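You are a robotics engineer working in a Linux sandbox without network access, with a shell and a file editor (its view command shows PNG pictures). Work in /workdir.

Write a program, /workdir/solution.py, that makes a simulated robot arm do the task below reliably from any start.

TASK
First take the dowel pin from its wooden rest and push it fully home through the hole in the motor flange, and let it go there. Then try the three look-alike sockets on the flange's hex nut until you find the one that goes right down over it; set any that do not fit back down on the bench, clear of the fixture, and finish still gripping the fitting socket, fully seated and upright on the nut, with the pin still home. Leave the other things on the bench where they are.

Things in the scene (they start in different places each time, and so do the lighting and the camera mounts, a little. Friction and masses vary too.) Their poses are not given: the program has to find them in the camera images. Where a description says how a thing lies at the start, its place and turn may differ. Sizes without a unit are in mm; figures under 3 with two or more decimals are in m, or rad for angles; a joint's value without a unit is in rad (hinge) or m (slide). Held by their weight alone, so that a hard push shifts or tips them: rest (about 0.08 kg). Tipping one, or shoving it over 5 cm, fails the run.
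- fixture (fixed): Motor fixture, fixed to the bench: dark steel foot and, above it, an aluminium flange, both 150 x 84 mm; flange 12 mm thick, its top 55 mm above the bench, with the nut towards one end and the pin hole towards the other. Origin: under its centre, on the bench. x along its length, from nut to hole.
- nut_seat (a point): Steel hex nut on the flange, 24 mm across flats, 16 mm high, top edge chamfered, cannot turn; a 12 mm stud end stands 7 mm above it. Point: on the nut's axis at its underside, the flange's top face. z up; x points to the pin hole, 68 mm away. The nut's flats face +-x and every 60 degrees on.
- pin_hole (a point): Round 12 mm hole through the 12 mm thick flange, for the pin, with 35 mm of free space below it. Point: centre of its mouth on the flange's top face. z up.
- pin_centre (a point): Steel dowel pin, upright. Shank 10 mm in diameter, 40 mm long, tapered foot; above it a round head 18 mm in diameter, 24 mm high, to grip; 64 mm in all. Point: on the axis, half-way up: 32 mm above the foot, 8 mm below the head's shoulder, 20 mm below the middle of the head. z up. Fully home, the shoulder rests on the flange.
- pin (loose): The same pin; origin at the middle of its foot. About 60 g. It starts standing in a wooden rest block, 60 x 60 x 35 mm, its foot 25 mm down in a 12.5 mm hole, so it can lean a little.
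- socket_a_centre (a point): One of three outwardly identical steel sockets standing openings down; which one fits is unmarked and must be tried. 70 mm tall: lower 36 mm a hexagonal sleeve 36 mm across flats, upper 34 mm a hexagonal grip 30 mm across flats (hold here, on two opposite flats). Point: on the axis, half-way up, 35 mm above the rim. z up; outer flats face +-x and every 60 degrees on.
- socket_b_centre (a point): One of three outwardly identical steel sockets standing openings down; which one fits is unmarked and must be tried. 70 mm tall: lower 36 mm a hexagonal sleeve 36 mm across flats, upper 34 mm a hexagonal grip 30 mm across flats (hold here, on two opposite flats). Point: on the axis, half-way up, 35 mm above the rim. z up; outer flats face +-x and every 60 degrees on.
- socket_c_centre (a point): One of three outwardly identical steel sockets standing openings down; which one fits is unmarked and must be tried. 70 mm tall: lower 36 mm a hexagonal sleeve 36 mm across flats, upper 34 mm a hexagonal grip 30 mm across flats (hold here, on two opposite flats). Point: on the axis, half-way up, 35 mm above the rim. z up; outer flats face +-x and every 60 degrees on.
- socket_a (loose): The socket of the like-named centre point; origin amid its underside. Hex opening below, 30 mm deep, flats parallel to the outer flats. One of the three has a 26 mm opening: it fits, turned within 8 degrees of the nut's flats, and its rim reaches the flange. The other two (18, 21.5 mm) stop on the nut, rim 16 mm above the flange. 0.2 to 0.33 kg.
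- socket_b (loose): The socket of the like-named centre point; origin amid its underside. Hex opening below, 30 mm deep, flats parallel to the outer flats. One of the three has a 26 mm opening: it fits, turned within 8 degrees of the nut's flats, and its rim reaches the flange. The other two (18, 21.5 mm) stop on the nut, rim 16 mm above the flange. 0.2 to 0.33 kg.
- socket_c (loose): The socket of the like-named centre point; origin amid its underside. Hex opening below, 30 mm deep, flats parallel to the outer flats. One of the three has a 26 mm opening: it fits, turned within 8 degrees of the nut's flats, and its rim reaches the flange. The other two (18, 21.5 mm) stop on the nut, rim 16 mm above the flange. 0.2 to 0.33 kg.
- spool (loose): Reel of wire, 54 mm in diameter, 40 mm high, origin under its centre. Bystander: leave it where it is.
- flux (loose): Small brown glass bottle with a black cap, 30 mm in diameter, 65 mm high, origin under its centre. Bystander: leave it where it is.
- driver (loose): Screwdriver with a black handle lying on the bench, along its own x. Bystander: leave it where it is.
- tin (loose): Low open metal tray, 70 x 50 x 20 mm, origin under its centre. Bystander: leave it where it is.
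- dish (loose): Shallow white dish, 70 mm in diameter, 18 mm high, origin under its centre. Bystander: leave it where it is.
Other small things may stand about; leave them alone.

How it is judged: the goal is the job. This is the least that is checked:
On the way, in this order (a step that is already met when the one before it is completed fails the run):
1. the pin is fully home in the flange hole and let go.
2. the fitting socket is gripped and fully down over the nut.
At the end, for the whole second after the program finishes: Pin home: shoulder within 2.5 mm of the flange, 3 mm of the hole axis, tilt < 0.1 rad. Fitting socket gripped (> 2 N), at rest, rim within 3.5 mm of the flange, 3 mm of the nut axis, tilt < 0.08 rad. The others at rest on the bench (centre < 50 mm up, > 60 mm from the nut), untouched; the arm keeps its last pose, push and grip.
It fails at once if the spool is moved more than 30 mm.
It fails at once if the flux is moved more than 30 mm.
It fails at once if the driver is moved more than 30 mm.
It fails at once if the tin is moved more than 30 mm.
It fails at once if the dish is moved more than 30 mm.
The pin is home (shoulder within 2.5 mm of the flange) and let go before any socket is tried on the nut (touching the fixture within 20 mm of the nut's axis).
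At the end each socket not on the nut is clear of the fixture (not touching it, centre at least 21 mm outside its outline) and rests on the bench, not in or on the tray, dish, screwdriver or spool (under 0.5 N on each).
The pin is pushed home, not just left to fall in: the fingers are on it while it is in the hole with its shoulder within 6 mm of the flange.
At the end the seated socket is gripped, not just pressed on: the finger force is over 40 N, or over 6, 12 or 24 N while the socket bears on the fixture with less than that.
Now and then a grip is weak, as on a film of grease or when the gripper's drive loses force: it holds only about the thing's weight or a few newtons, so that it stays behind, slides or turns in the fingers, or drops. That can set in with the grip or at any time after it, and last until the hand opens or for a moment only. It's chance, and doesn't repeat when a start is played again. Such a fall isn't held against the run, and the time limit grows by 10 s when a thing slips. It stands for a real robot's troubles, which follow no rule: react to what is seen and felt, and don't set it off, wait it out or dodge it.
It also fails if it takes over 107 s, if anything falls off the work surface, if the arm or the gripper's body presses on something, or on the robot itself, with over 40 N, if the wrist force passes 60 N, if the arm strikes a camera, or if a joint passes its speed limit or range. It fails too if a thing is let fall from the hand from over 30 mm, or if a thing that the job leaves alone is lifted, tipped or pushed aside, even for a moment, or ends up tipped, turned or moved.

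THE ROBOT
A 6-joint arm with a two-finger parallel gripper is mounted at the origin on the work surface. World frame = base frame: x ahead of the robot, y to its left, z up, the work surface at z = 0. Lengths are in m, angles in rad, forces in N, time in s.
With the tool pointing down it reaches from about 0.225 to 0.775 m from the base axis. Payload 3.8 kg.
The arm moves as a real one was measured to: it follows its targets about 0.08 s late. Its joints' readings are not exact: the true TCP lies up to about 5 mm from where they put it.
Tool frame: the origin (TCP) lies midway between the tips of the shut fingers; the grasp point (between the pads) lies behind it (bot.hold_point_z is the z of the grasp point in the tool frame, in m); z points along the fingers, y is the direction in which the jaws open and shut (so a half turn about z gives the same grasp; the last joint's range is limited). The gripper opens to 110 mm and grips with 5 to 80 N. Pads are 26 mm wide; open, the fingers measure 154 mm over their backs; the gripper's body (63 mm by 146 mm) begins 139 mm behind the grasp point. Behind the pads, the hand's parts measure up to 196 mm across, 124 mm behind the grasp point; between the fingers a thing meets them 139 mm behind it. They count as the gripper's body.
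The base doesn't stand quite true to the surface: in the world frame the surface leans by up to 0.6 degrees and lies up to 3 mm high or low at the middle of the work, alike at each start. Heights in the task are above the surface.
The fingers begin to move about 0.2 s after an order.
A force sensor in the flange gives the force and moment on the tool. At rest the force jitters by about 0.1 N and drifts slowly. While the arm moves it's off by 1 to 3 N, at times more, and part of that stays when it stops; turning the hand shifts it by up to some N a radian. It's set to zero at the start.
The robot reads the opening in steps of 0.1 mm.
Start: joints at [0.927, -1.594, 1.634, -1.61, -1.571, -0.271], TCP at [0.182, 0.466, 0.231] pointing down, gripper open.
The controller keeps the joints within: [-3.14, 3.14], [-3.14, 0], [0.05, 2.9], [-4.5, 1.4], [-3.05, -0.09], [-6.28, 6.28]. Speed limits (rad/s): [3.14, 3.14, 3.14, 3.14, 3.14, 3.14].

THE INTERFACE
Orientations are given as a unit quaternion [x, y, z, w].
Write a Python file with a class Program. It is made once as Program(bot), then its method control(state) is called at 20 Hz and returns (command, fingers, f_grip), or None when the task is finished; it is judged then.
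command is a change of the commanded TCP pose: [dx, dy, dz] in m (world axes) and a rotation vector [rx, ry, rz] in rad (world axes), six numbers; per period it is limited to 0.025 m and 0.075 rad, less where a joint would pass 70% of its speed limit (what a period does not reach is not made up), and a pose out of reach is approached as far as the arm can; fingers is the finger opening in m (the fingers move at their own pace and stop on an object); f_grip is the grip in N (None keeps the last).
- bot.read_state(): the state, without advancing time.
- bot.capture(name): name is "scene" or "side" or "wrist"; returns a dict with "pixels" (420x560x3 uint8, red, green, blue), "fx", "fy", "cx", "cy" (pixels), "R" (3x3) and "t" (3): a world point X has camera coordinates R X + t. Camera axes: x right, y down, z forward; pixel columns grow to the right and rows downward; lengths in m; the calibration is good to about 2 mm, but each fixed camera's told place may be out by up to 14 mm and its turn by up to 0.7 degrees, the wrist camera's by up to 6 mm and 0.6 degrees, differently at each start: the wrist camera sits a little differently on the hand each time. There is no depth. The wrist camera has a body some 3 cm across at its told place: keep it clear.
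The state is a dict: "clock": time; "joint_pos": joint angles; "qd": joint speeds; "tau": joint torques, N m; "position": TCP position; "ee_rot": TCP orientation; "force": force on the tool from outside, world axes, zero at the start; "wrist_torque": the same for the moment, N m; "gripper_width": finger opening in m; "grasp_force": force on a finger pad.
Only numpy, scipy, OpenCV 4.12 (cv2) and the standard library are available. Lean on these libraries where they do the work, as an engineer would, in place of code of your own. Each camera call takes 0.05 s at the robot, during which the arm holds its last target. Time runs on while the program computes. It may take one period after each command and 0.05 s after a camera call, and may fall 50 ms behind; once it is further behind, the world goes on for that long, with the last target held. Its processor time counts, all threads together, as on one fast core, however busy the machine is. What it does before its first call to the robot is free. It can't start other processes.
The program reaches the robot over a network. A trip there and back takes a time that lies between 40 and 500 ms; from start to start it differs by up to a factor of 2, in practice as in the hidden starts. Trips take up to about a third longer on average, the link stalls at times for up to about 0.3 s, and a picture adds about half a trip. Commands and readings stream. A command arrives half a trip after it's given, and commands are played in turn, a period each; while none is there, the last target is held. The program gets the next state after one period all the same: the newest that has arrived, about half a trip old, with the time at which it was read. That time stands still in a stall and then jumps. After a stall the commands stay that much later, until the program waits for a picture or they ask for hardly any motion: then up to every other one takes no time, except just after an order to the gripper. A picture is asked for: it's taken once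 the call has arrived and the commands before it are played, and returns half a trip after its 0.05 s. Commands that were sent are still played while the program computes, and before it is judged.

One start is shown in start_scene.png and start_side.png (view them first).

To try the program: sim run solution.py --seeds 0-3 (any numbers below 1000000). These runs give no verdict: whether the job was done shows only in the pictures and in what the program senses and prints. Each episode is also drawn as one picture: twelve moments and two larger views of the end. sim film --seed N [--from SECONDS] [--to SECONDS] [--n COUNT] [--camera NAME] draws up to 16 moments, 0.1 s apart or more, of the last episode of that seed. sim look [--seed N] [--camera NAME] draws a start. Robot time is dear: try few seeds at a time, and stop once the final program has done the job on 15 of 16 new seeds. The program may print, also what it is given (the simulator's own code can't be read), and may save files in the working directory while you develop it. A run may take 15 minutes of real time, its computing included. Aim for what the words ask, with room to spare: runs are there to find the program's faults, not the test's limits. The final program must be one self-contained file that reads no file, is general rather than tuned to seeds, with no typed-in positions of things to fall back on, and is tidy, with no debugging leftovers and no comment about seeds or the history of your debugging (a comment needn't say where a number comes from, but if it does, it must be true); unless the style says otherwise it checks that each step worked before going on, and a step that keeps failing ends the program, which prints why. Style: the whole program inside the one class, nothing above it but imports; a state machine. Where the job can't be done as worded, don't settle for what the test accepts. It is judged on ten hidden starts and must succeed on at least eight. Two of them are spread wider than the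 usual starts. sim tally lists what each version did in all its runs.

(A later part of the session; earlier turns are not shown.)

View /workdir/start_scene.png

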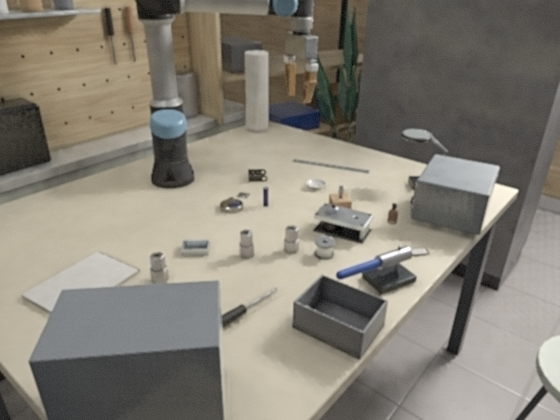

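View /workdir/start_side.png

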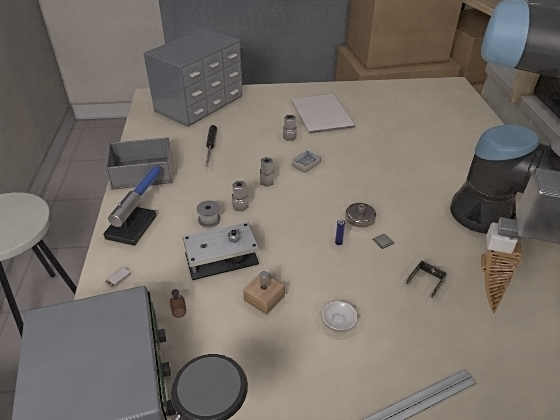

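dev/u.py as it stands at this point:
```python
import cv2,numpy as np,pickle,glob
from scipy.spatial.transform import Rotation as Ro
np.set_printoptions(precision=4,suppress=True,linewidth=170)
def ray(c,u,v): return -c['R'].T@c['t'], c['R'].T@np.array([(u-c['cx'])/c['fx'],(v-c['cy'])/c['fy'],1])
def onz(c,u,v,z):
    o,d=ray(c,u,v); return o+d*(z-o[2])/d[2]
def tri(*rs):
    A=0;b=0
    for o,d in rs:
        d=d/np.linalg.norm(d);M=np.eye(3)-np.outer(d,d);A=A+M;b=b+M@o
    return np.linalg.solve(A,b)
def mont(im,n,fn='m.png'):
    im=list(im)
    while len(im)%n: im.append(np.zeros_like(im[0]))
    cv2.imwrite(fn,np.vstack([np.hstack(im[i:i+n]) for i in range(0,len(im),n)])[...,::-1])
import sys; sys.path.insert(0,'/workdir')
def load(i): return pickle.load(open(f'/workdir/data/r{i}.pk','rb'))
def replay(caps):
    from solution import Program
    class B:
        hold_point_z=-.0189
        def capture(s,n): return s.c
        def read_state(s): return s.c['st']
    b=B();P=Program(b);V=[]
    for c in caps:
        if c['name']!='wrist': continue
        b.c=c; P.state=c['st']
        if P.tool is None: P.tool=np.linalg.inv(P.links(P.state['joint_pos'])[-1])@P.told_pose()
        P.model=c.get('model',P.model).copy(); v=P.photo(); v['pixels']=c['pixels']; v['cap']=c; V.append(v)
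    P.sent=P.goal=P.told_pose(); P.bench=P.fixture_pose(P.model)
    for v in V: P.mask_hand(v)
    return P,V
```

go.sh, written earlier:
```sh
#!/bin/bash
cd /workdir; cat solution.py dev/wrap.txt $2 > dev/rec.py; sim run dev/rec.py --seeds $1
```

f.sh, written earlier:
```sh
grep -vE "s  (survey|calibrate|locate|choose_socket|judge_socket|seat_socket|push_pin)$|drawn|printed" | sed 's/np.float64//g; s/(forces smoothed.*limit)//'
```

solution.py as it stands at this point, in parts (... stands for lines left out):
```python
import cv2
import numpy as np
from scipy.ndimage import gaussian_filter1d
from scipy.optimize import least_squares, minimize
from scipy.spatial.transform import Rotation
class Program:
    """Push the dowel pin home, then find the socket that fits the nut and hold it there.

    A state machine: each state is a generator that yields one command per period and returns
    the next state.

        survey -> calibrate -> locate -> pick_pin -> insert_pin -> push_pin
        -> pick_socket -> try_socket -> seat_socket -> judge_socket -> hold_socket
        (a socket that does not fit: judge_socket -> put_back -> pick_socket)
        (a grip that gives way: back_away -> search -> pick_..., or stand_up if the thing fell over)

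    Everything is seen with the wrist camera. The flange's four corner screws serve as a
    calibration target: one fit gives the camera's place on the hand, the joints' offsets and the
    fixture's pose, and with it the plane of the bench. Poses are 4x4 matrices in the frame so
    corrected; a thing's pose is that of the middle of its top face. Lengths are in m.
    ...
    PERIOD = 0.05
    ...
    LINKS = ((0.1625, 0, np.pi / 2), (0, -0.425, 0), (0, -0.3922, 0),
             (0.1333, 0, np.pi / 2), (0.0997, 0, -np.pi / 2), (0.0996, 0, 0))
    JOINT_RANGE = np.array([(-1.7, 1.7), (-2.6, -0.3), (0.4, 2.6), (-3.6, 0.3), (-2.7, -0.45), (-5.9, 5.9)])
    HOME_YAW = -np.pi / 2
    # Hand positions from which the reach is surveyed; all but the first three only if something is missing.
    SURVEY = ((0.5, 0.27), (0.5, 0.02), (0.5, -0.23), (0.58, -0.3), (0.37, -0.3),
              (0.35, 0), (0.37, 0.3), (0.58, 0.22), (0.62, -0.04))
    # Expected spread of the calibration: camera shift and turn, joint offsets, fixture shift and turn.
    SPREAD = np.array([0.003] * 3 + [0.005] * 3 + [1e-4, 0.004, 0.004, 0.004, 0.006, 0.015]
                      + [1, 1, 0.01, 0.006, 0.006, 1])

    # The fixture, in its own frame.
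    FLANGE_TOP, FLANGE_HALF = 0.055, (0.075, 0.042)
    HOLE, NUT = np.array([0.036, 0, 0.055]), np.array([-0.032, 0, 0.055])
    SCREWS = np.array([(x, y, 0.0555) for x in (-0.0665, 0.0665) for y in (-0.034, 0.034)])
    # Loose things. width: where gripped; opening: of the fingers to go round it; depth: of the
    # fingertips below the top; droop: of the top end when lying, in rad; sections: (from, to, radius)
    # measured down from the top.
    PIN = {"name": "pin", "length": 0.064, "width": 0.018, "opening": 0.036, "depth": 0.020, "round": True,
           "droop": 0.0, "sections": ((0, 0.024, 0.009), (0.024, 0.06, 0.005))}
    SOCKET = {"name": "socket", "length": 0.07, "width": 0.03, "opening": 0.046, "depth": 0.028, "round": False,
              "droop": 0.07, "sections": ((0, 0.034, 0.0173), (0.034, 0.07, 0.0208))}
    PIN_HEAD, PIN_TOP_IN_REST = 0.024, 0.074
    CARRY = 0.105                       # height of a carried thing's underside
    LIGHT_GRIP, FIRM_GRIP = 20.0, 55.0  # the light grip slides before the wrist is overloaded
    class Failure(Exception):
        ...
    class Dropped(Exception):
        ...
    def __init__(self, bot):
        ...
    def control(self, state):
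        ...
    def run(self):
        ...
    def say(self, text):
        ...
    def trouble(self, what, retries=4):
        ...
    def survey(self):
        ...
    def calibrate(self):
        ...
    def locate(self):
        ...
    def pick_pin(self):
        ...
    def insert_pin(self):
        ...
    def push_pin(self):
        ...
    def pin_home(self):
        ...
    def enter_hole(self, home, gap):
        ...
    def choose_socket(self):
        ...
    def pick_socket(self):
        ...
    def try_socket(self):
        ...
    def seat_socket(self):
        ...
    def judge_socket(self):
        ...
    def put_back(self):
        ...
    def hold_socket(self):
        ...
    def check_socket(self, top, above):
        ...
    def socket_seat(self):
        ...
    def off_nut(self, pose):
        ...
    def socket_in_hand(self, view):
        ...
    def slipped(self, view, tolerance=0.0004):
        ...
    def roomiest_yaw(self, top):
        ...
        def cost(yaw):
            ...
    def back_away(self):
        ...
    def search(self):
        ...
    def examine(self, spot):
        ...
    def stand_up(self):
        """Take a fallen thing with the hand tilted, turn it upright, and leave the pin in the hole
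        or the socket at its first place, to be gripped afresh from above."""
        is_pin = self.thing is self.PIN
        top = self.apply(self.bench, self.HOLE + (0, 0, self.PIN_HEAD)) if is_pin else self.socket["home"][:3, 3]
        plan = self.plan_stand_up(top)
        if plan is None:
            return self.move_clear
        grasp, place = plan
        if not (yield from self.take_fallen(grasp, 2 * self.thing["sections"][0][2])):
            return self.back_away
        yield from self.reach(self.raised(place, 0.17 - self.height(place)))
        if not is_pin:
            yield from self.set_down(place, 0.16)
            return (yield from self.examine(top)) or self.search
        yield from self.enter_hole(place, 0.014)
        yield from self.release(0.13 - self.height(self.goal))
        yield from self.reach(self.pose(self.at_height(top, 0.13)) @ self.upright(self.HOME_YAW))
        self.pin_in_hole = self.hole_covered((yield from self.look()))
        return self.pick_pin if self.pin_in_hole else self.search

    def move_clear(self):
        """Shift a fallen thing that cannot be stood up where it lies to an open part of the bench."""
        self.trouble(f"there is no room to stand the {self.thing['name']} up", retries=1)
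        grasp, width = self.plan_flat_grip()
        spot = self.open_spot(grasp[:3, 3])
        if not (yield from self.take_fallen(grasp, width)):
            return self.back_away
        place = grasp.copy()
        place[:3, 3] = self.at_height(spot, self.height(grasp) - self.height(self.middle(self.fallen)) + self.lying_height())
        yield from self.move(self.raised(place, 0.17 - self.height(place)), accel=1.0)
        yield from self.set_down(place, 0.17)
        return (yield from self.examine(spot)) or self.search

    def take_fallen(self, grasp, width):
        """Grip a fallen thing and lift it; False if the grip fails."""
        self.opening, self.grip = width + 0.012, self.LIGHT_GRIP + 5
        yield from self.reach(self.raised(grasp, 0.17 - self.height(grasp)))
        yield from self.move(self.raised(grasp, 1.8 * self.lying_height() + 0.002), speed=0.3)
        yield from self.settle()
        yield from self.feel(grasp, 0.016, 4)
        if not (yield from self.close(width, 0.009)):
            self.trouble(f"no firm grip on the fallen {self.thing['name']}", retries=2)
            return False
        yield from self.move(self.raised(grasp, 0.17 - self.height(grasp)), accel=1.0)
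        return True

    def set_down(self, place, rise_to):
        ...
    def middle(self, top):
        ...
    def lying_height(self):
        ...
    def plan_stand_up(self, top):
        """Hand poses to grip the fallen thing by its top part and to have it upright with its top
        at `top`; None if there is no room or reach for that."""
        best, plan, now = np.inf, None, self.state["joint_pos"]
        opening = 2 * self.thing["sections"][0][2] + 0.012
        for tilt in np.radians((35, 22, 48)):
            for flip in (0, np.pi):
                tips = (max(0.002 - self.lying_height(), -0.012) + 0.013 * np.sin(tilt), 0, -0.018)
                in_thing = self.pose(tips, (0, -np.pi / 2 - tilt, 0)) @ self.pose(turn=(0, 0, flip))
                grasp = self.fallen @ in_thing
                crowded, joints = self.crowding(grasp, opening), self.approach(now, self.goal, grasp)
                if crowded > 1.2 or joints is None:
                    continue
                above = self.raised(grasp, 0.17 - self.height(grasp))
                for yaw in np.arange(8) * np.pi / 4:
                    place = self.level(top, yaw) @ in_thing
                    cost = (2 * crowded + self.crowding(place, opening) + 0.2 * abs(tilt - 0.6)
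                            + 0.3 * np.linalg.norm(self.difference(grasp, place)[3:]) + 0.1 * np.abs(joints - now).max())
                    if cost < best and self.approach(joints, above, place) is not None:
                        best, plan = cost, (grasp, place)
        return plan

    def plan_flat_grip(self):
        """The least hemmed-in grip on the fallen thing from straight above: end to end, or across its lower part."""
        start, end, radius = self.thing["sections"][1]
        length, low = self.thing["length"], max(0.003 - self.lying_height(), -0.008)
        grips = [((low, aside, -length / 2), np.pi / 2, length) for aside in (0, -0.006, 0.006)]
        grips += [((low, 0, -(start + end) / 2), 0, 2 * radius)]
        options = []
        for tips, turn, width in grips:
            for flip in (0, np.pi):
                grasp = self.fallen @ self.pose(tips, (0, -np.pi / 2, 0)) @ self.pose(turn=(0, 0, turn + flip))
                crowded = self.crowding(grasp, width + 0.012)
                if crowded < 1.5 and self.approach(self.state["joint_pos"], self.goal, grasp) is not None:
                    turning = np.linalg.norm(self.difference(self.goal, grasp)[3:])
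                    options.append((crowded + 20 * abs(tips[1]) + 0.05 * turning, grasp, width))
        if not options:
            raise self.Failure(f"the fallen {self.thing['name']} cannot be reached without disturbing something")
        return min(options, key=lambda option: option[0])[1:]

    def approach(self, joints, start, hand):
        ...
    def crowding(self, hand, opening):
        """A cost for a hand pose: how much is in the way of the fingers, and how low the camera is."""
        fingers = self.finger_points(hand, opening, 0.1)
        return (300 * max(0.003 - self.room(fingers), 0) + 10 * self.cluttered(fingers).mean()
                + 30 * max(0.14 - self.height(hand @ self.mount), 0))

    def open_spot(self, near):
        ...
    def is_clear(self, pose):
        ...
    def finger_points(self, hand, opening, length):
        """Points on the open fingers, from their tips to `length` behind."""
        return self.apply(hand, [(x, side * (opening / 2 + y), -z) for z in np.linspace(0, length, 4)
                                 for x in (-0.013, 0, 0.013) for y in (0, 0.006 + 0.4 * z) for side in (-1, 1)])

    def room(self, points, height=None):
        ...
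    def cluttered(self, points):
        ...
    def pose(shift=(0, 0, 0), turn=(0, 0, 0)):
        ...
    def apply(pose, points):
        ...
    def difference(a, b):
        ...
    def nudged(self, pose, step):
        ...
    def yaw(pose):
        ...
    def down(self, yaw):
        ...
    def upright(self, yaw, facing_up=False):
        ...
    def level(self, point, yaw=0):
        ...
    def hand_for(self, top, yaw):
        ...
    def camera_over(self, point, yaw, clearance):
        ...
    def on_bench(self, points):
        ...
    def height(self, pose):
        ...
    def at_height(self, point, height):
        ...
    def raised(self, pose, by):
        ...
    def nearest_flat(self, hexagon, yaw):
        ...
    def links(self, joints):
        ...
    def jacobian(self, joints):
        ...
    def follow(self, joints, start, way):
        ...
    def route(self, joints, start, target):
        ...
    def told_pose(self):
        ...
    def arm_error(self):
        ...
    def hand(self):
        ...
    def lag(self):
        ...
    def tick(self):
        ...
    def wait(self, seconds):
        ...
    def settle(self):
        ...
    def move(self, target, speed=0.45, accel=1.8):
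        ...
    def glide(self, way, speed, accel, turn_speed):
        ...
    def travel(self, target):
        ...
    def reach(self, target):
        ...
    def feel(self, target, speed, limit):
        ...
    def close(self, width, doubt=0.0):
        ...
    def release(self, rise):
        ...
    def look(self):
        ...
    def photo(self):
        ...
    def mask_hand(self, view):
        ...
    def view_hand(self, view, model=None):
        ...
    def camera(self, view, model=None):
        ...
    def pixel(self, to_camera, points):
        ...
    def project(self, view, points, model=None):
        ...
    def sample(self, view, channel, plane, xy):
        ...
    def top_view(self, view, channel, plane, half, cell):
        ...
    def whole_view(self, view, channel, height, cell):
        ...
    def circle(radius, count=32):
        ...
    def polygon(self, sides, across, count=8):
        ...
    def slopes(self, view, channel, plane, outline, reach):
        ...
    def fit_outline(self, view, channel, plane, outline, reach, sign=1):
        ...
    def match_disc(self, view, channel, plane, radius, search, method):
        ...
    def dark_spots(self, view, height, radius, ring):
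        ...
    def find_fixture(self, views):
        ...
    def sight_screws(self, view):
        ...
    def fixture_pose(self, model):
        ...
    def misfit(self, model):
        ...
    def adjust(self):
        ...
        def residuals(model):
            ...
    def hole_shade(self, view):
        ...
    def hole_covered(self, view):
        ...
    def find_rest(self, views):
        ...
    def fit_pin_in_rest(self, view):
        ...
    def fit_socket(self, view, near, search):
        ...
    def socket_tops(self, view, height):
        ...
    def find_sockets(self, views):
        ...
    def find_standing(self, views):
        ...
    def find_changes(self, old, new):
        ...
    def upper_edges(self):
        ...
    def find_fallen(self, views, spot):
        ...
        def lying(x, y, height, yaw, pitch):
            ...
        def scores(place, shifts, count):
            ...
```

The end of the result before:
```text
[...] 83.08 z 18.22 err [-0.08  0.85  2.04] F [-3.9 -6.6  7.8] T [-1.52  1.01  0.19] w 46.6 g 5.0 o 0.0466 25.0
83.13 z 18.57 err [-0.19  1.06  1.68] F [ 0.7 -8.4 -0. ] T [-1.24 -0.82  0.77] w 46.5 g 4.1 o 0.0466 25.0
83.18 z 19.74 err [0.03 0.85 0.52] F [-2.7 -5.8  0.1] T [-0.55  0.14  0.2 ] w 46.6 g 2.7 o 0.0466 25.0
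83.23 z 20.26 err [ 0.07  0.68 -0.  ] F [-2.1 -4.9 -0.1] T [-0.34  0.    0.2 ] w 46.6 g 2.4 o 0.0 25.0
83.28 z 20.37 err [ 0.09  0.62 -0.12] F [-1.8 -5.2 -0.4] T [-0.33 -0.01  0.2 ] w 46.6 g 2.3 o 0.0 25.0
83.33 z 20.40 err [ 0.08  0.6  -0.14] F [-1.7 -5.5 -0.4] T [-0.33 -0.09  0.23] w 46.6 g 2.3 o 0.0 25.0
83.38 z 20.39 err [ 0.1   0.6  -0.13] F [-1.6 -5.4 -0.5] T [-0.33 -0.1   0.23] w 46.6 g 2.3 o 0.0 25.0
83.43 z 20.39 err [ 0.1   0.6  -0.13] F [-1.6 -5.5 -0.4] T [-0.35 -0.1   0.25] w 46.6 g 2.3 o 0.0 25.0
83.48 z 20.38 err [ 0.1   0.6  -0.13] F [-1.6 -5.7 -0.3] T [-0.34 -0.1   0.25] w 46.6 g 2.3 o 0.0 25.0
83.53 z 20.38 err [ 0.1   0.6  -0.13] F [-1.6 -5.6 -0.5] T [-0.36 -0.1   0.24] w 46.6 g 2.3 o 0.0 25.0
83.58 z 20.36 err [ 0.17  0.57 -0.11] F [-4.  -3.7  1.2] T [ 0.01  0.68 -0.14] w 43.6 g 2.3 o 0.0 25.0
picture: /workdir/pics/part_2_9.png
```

```bash
cd /workdir; sim film --seed 9 --from 37.6 --to 39.2 --n 4 --camera wrist; sim film --seed 9 --from 37.6 --to 39.2 --n 4 --camera side; python3 -c "
import cv2,numpy as np
a=[cv2.imread(f'pics/part_{i}_9.png') for i in (2,3,4)];print([x.shape for x in a]);cv2.imwrite('m.png',np.vstack(a))"
```

View /workdir/m.png

```text
picture: /workdir/pics/part_3_9.png
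picture: /workdir/pics/part_4_9.png
[(900, 1200, 3), (900, 1200, 3), (900, 1200, 3)]
```

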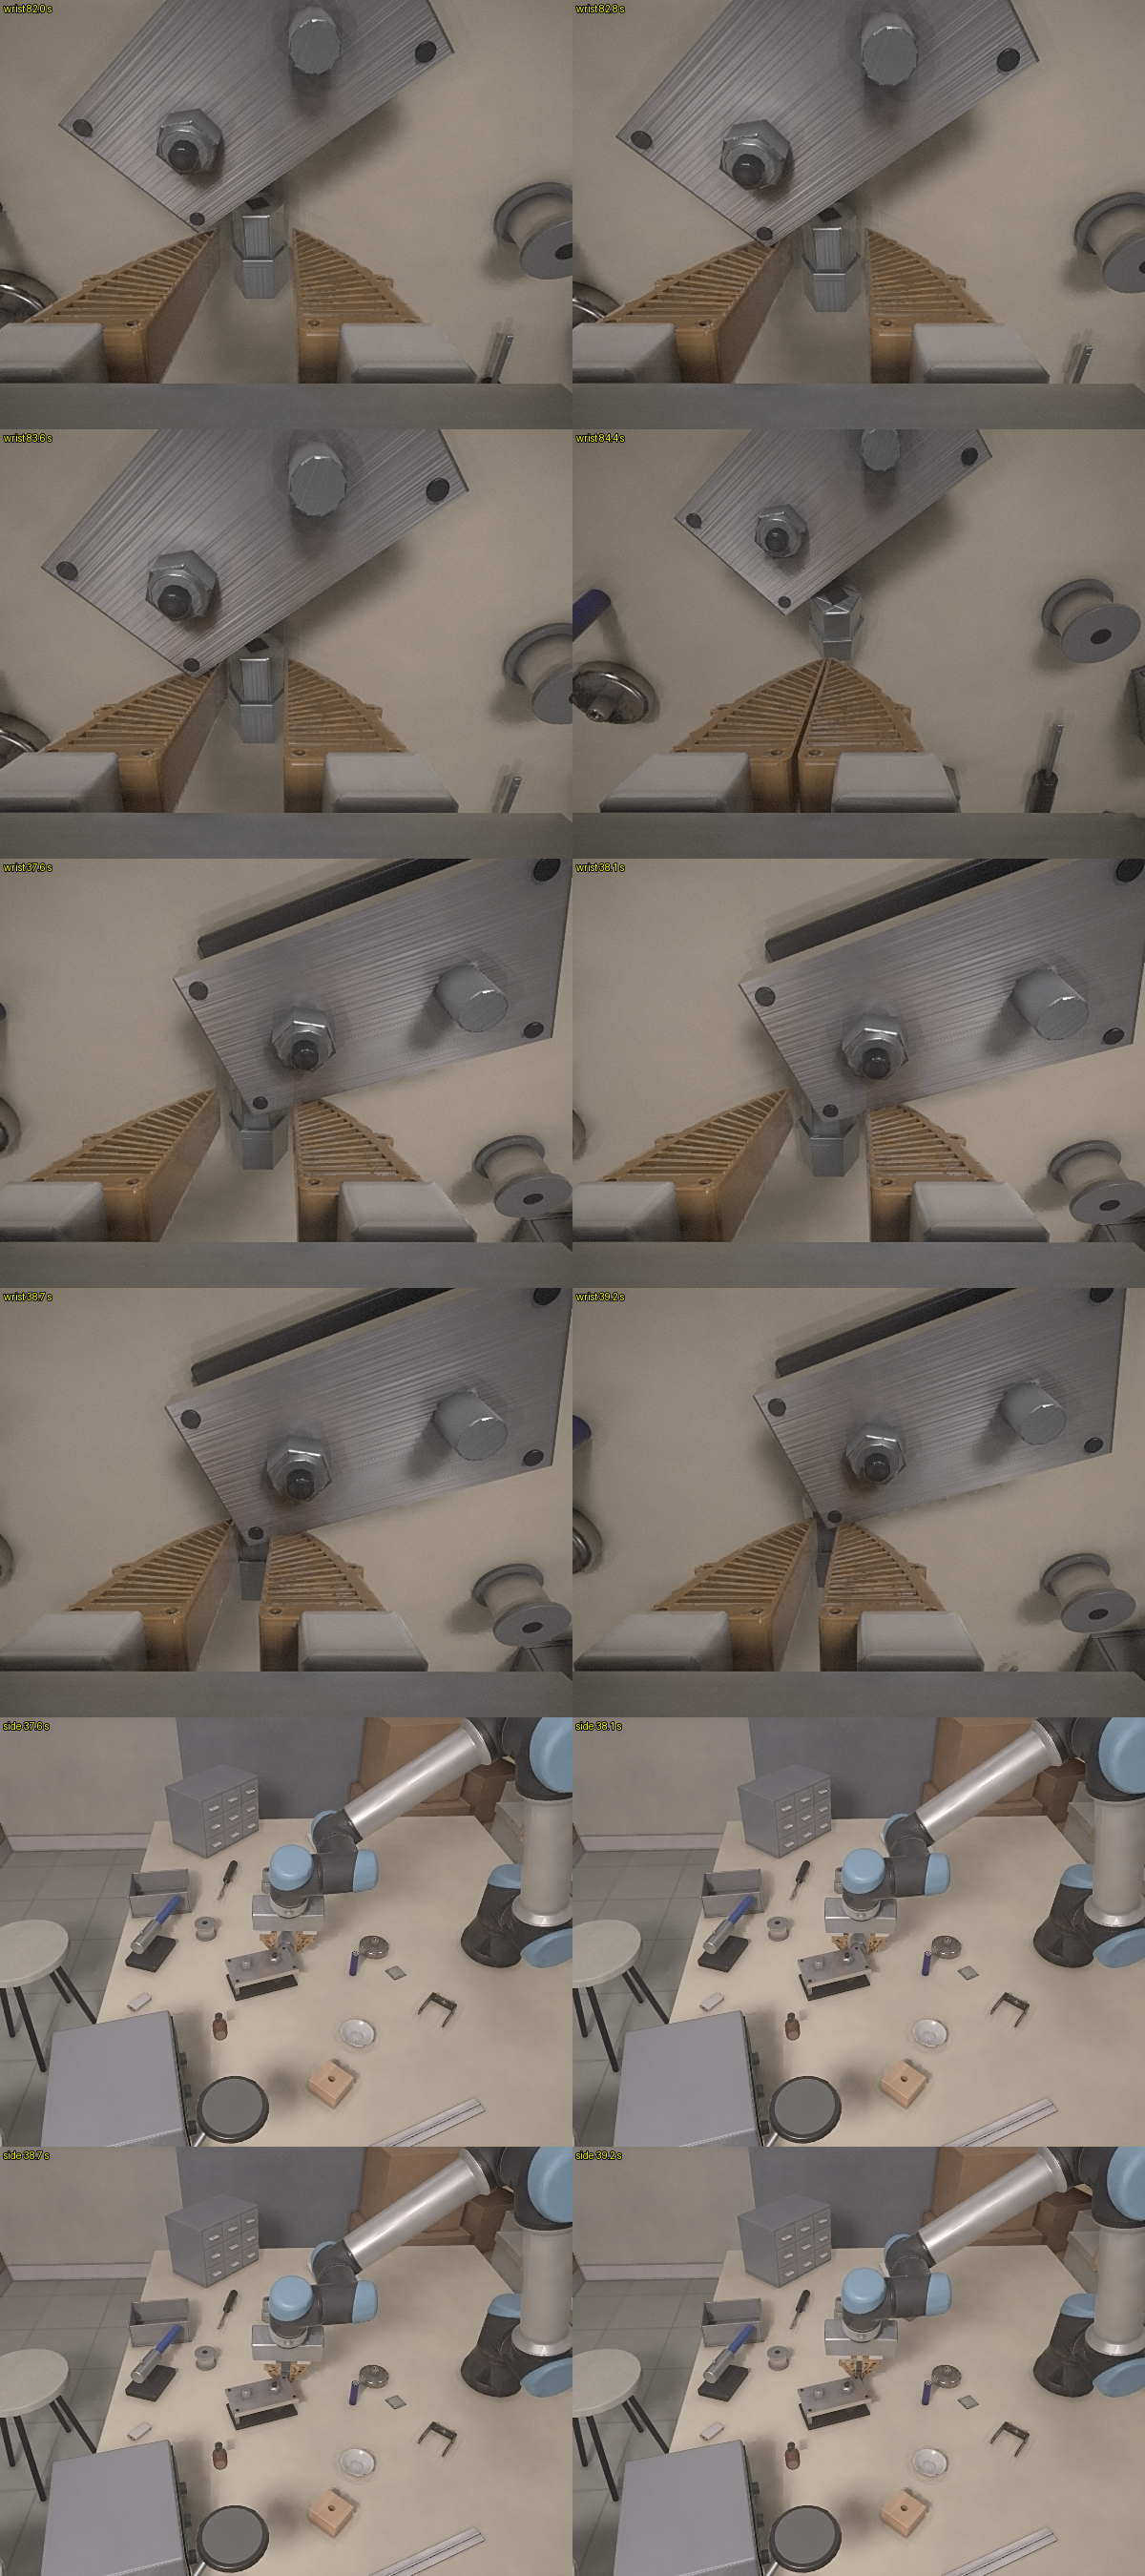

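```bash
cd /workdir; python3 - <<'E'
s=open('solution.py').read()
def rep(a,b,n=1):
    global s
    assert s.count(a)>=1,a
    s=s.replace(a,b)
rep("np.linspace(0, length, 4)","np.arange(0, length + 0.001, 0.005)")
rep("for y in (0, 0.006 + 0.4 * z) for side","for y in (0, 0.003 + 0.2 * z, 0.006 + 0.4 * z) for side")
rep("""        fingers = self.finger_points(hand, opening, 0.1)
        return (300 * max(0.003 - self.room(fingers), 0)""","""        fingers, shut = (self.finger_points(hand, width, 0.1) for width in (opening, opening - 0.015))
        return (600 * max(0.004 - self.room(np.r_[fingers, shut]), 0)""")
rep("self.crowding(place, opening) + 0.2","self.crowding(self.raised(place, 0.008), opening) + 0.2")
rep("if crowded < 1.5 and","if crowded < 1.8 and")
rep("""        if not (yield from self.take_fallen(grasp, 2 * self.thing["sections"][0][2])):
            return self.back_away
""","""        instead = yield from self.take_fallen(grasp, 2 * self.thing["sections"][0][2])
        if instead:
            return instead
""")
rep("""        if not (yield from self.take_fallen(grasp, width)):
            return self.back_away
""","""        instead = yield from self.take_fallen(grasp, width)
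        if instead:
            return instead
""")
rep('"""Grip a fallen thing and lift it; False if the grip fails."""','"""Grip a fallen thing and lift it. If that fails, returns the state to go on with instead."""')
rep("""        yield from self.feel(grasp, 0.016, 4)
        if not (yield from self.close(width, 0.009)):
            self.trouble(f"no firm grip on the fallen {self.thing['name']}", retries=2)
            return False
        yield from self.move(self.raised(grasp, 0.17 - self.height(grasp)), accel=1.0)
        return True
""","""        yield from self.feel(grasp, 0.016, 4)
        blocked = self.height(self.goal) - self.height(grasp) > 0.004
        if not blocked and not (yield from self.close(width, 0.009)):
            self.trouble(f"no firm grip on the fallen {self.thing['name']}", retries=2)
            return self.back_away
        yield from self.move(self.raised(grasp, 0.17 - self.height(grasp)), accel=1.0)
        return self.move_clear if blocked else None
""")
rep("    # The fixture, in its own frame.","    # The fixture in its own frame. Where the hole and the screws lie on it was measured in wrist pictures.")
open('solution.py','w').write(s)
E
cd dev; cat > t9.py <<'E'
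from u import *
import time
for r in sys.argv[1:]:
    caps,log,said=load(r);P,V=replay(caps);AV=list(V)
    for i in range(8,len(V)-1):
        a,b=V[i],V[i+1];d=b['told'][:3,3]-a['told'][:3,3]
        if a['opening']>.1 and abs(abs(d[0])-.09)<.003 and abs(d[1])<.003:
            P.model=a['cap']['model'];P.bench=P.fixture_pose(P.model);P.views=AV[:i+2];P.state=b['cap']['st'];P.goal=P.view_hand(b)
            P.thing=P.SOCKET if any(t=='pick_socket' and c<a['cap']['st']['clock'] for c,t in said) else P.PIN
            P.sockets=[dict(top=t,home=t) for t in P.find_sockets(V[:7])];P.socket=min(P.sockets,key=lambda s:P.off_nut(s['top'])) if P.thing is P.SOCKET else None
            P.fallen=P.find_fallen([a,b],P.at_height(P.camera(a)[:3,3],.02))
            if P.fallen is None: continue
            t=time.process_time()
            pl=P.plan_stand_up(P.apply(P.bench,P.HOLE+(0,0,.024)) if P.thing is P.PIN else P.socket['home'][:3,3])
            try: g,w=P.plan_flat_grip(); fl=(w,round(P.crowding(g,w+.012),2),P.open_spot(g[:3,3])[:2])
            except P.Failure: fl=None
            print(r,P.thing['name'],round(a['cap']['st']['clock']),pl and (pl[0][:3,2],pl[1][:3,2]),fl,round(time.process_time()-t,2))
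E
python3 t9.py 2528657 4606255 14561736 12145560 13439379 6741423 9755931 9283754; cd ..; dev/go.sh 9 dev/i2.txt | bash dev/f.sh
```

```text
2528657 socket 33 None (0.0416, np.float64(0.0), array([ 0.52, -0.06])) 0.08
2528657 socket 46 None (0.0416, np.float64(0.0), array([ 0.54, -0.06])) 0.08
2528657 socket 78 None (0.0416, np.float64(0.0), array([ 0.54, -0.06])) 0.1
2528657 socket 91 None (0.0416, np.float64(0.0), array([ 0.54, -0.06])) 0.11
4606255 socket 39 None (0.0416, np.float64(0.0), array([ 0.42, -0.1 ])) 0.08
4606255 socket 52 (array([-0.1711, -0.3994, -0.9007]), array([-0.9263,  0.0015, -0.3769])) (0.0416, np.float64(0.0), array([ 0.42, -0.1 ])) 0.15
4606255 socket 67 (array([ 0.011 ,  0.5821, -0.813 ]), array([ 0.0014, -0.8169, -0.5767])) (0.0416, np.float64(0.0), array([ 0.42, -0.16])) 0.22
14561736 socket 33 (array([ 0.4128, -0.1523, -0.898 ]), array([-0.6543, -0.6539, -0.3798])) (0.07, np.float64(0.11), array([ 0.58, -0.16])) 0.16
12145560 pin 21 None (0.064, np.float64(0.0), array([0.62, 0.14])) 0.08
13439379 pin 21 (array([-0.3651,  0.0798, -0.9275]), array([ 0.0006, -0.926 , -0.3776])) (0.064, np.float64(0.0), array([0.62, 0.14])) 0.14
6741423 pin 22 (array([-0.1626,  0.3391, -0.9266]), array([ 0.    , -0.9265, -0.3762])) (0.01, np.float64(0.0), array([0.5, 0.2])) 0.13
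9755931 pin 22 (array([-0.1624, -0.3355, -0.9279]), array([ 0.0001,  0.928 , -0.3726])) (0.01, np.float64(0.0), array([0.5, 0.2])) 0.15
9755931 pin 35 (array([-0.2523, -0.5132, -0.8203]), array([ 0.5794,  0.5805, -0.5722])) (0.01, np.float64(0.0), array([0.5, 0.2])) 0.17
9283754 socket 33 (array([ 0.201 ,  0.7637, -0.6134]), array([ 0.0006, -0.6673, -0.7448])) (0.0416, np.float64(0.0), array([ 0.48, -0.  ])) 0.16
seed 9: ran (107.75 s, 1.94 s of it while the program computed)
  peaks : {'wrist_N': 17.5, 'joint_speed': 0.61}
       9.9 s  pick_pin
      14.2 s  insert_pin
      20.3 s     . touch 2.9 above target (v=0.006)
      21.7 s  pick_socket
      26.1 s  try_socket
    INJECT 26.4 try_socket
      27.0 s  the socket slipped out of the fingers
      27.0 s  back_away
      28.7 s  search
      28.7 s  searching for the socket
      34.1 s  stand_up
      34.1 s  move_clear
      34.1 s  there is no room to stand the socket up
      39.4 s     . closed 0.0379 25.2
      43.3 s     . touch 7.7 above target (v=0.012)
      46.4 s  the socket lies clear on the bench; it stays there unless it is needed
      47.0 s  pick_socket
      51.0 s  try_socket
      55.0 s     . touch 2.6 above target (v=0.008)
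      55.4 s  this socket stops on the nut
      56.2 s  put_back
      60.4 s     . touch 2.9 above target (v=0.008)
      61.8 s  pick_socket
      65.7 s  try_socket
      69.4 s     . touch 4.6 above target (v=0.008)
      69.8 s  this socket stops on the nut
      70.6 s  put_back
      74.7 s     . touch 3.0 above target (v=0.008)
      78.8 s  stand_up
      78.8 s     . plan z [ 0.02 -0.43 -0.9 ] [-0.65 -0.65 -0.38]
      83.9 s     . closed 0.0310 25.0
      90.3 s     . touch 8.9 above target (v=0.012)
      95.6 s  pick_socket
      99.6 s  try_socket
    rec 2484405 cpu 2.8
     105.0 s     . touch 2.2 above target (v=0.006)
     105.4 s  hold_socket
     106.3 s  done: the pin is home and the fitting socket is seated and gripped
    rec 2484405 cpu 2.83
1 run
```

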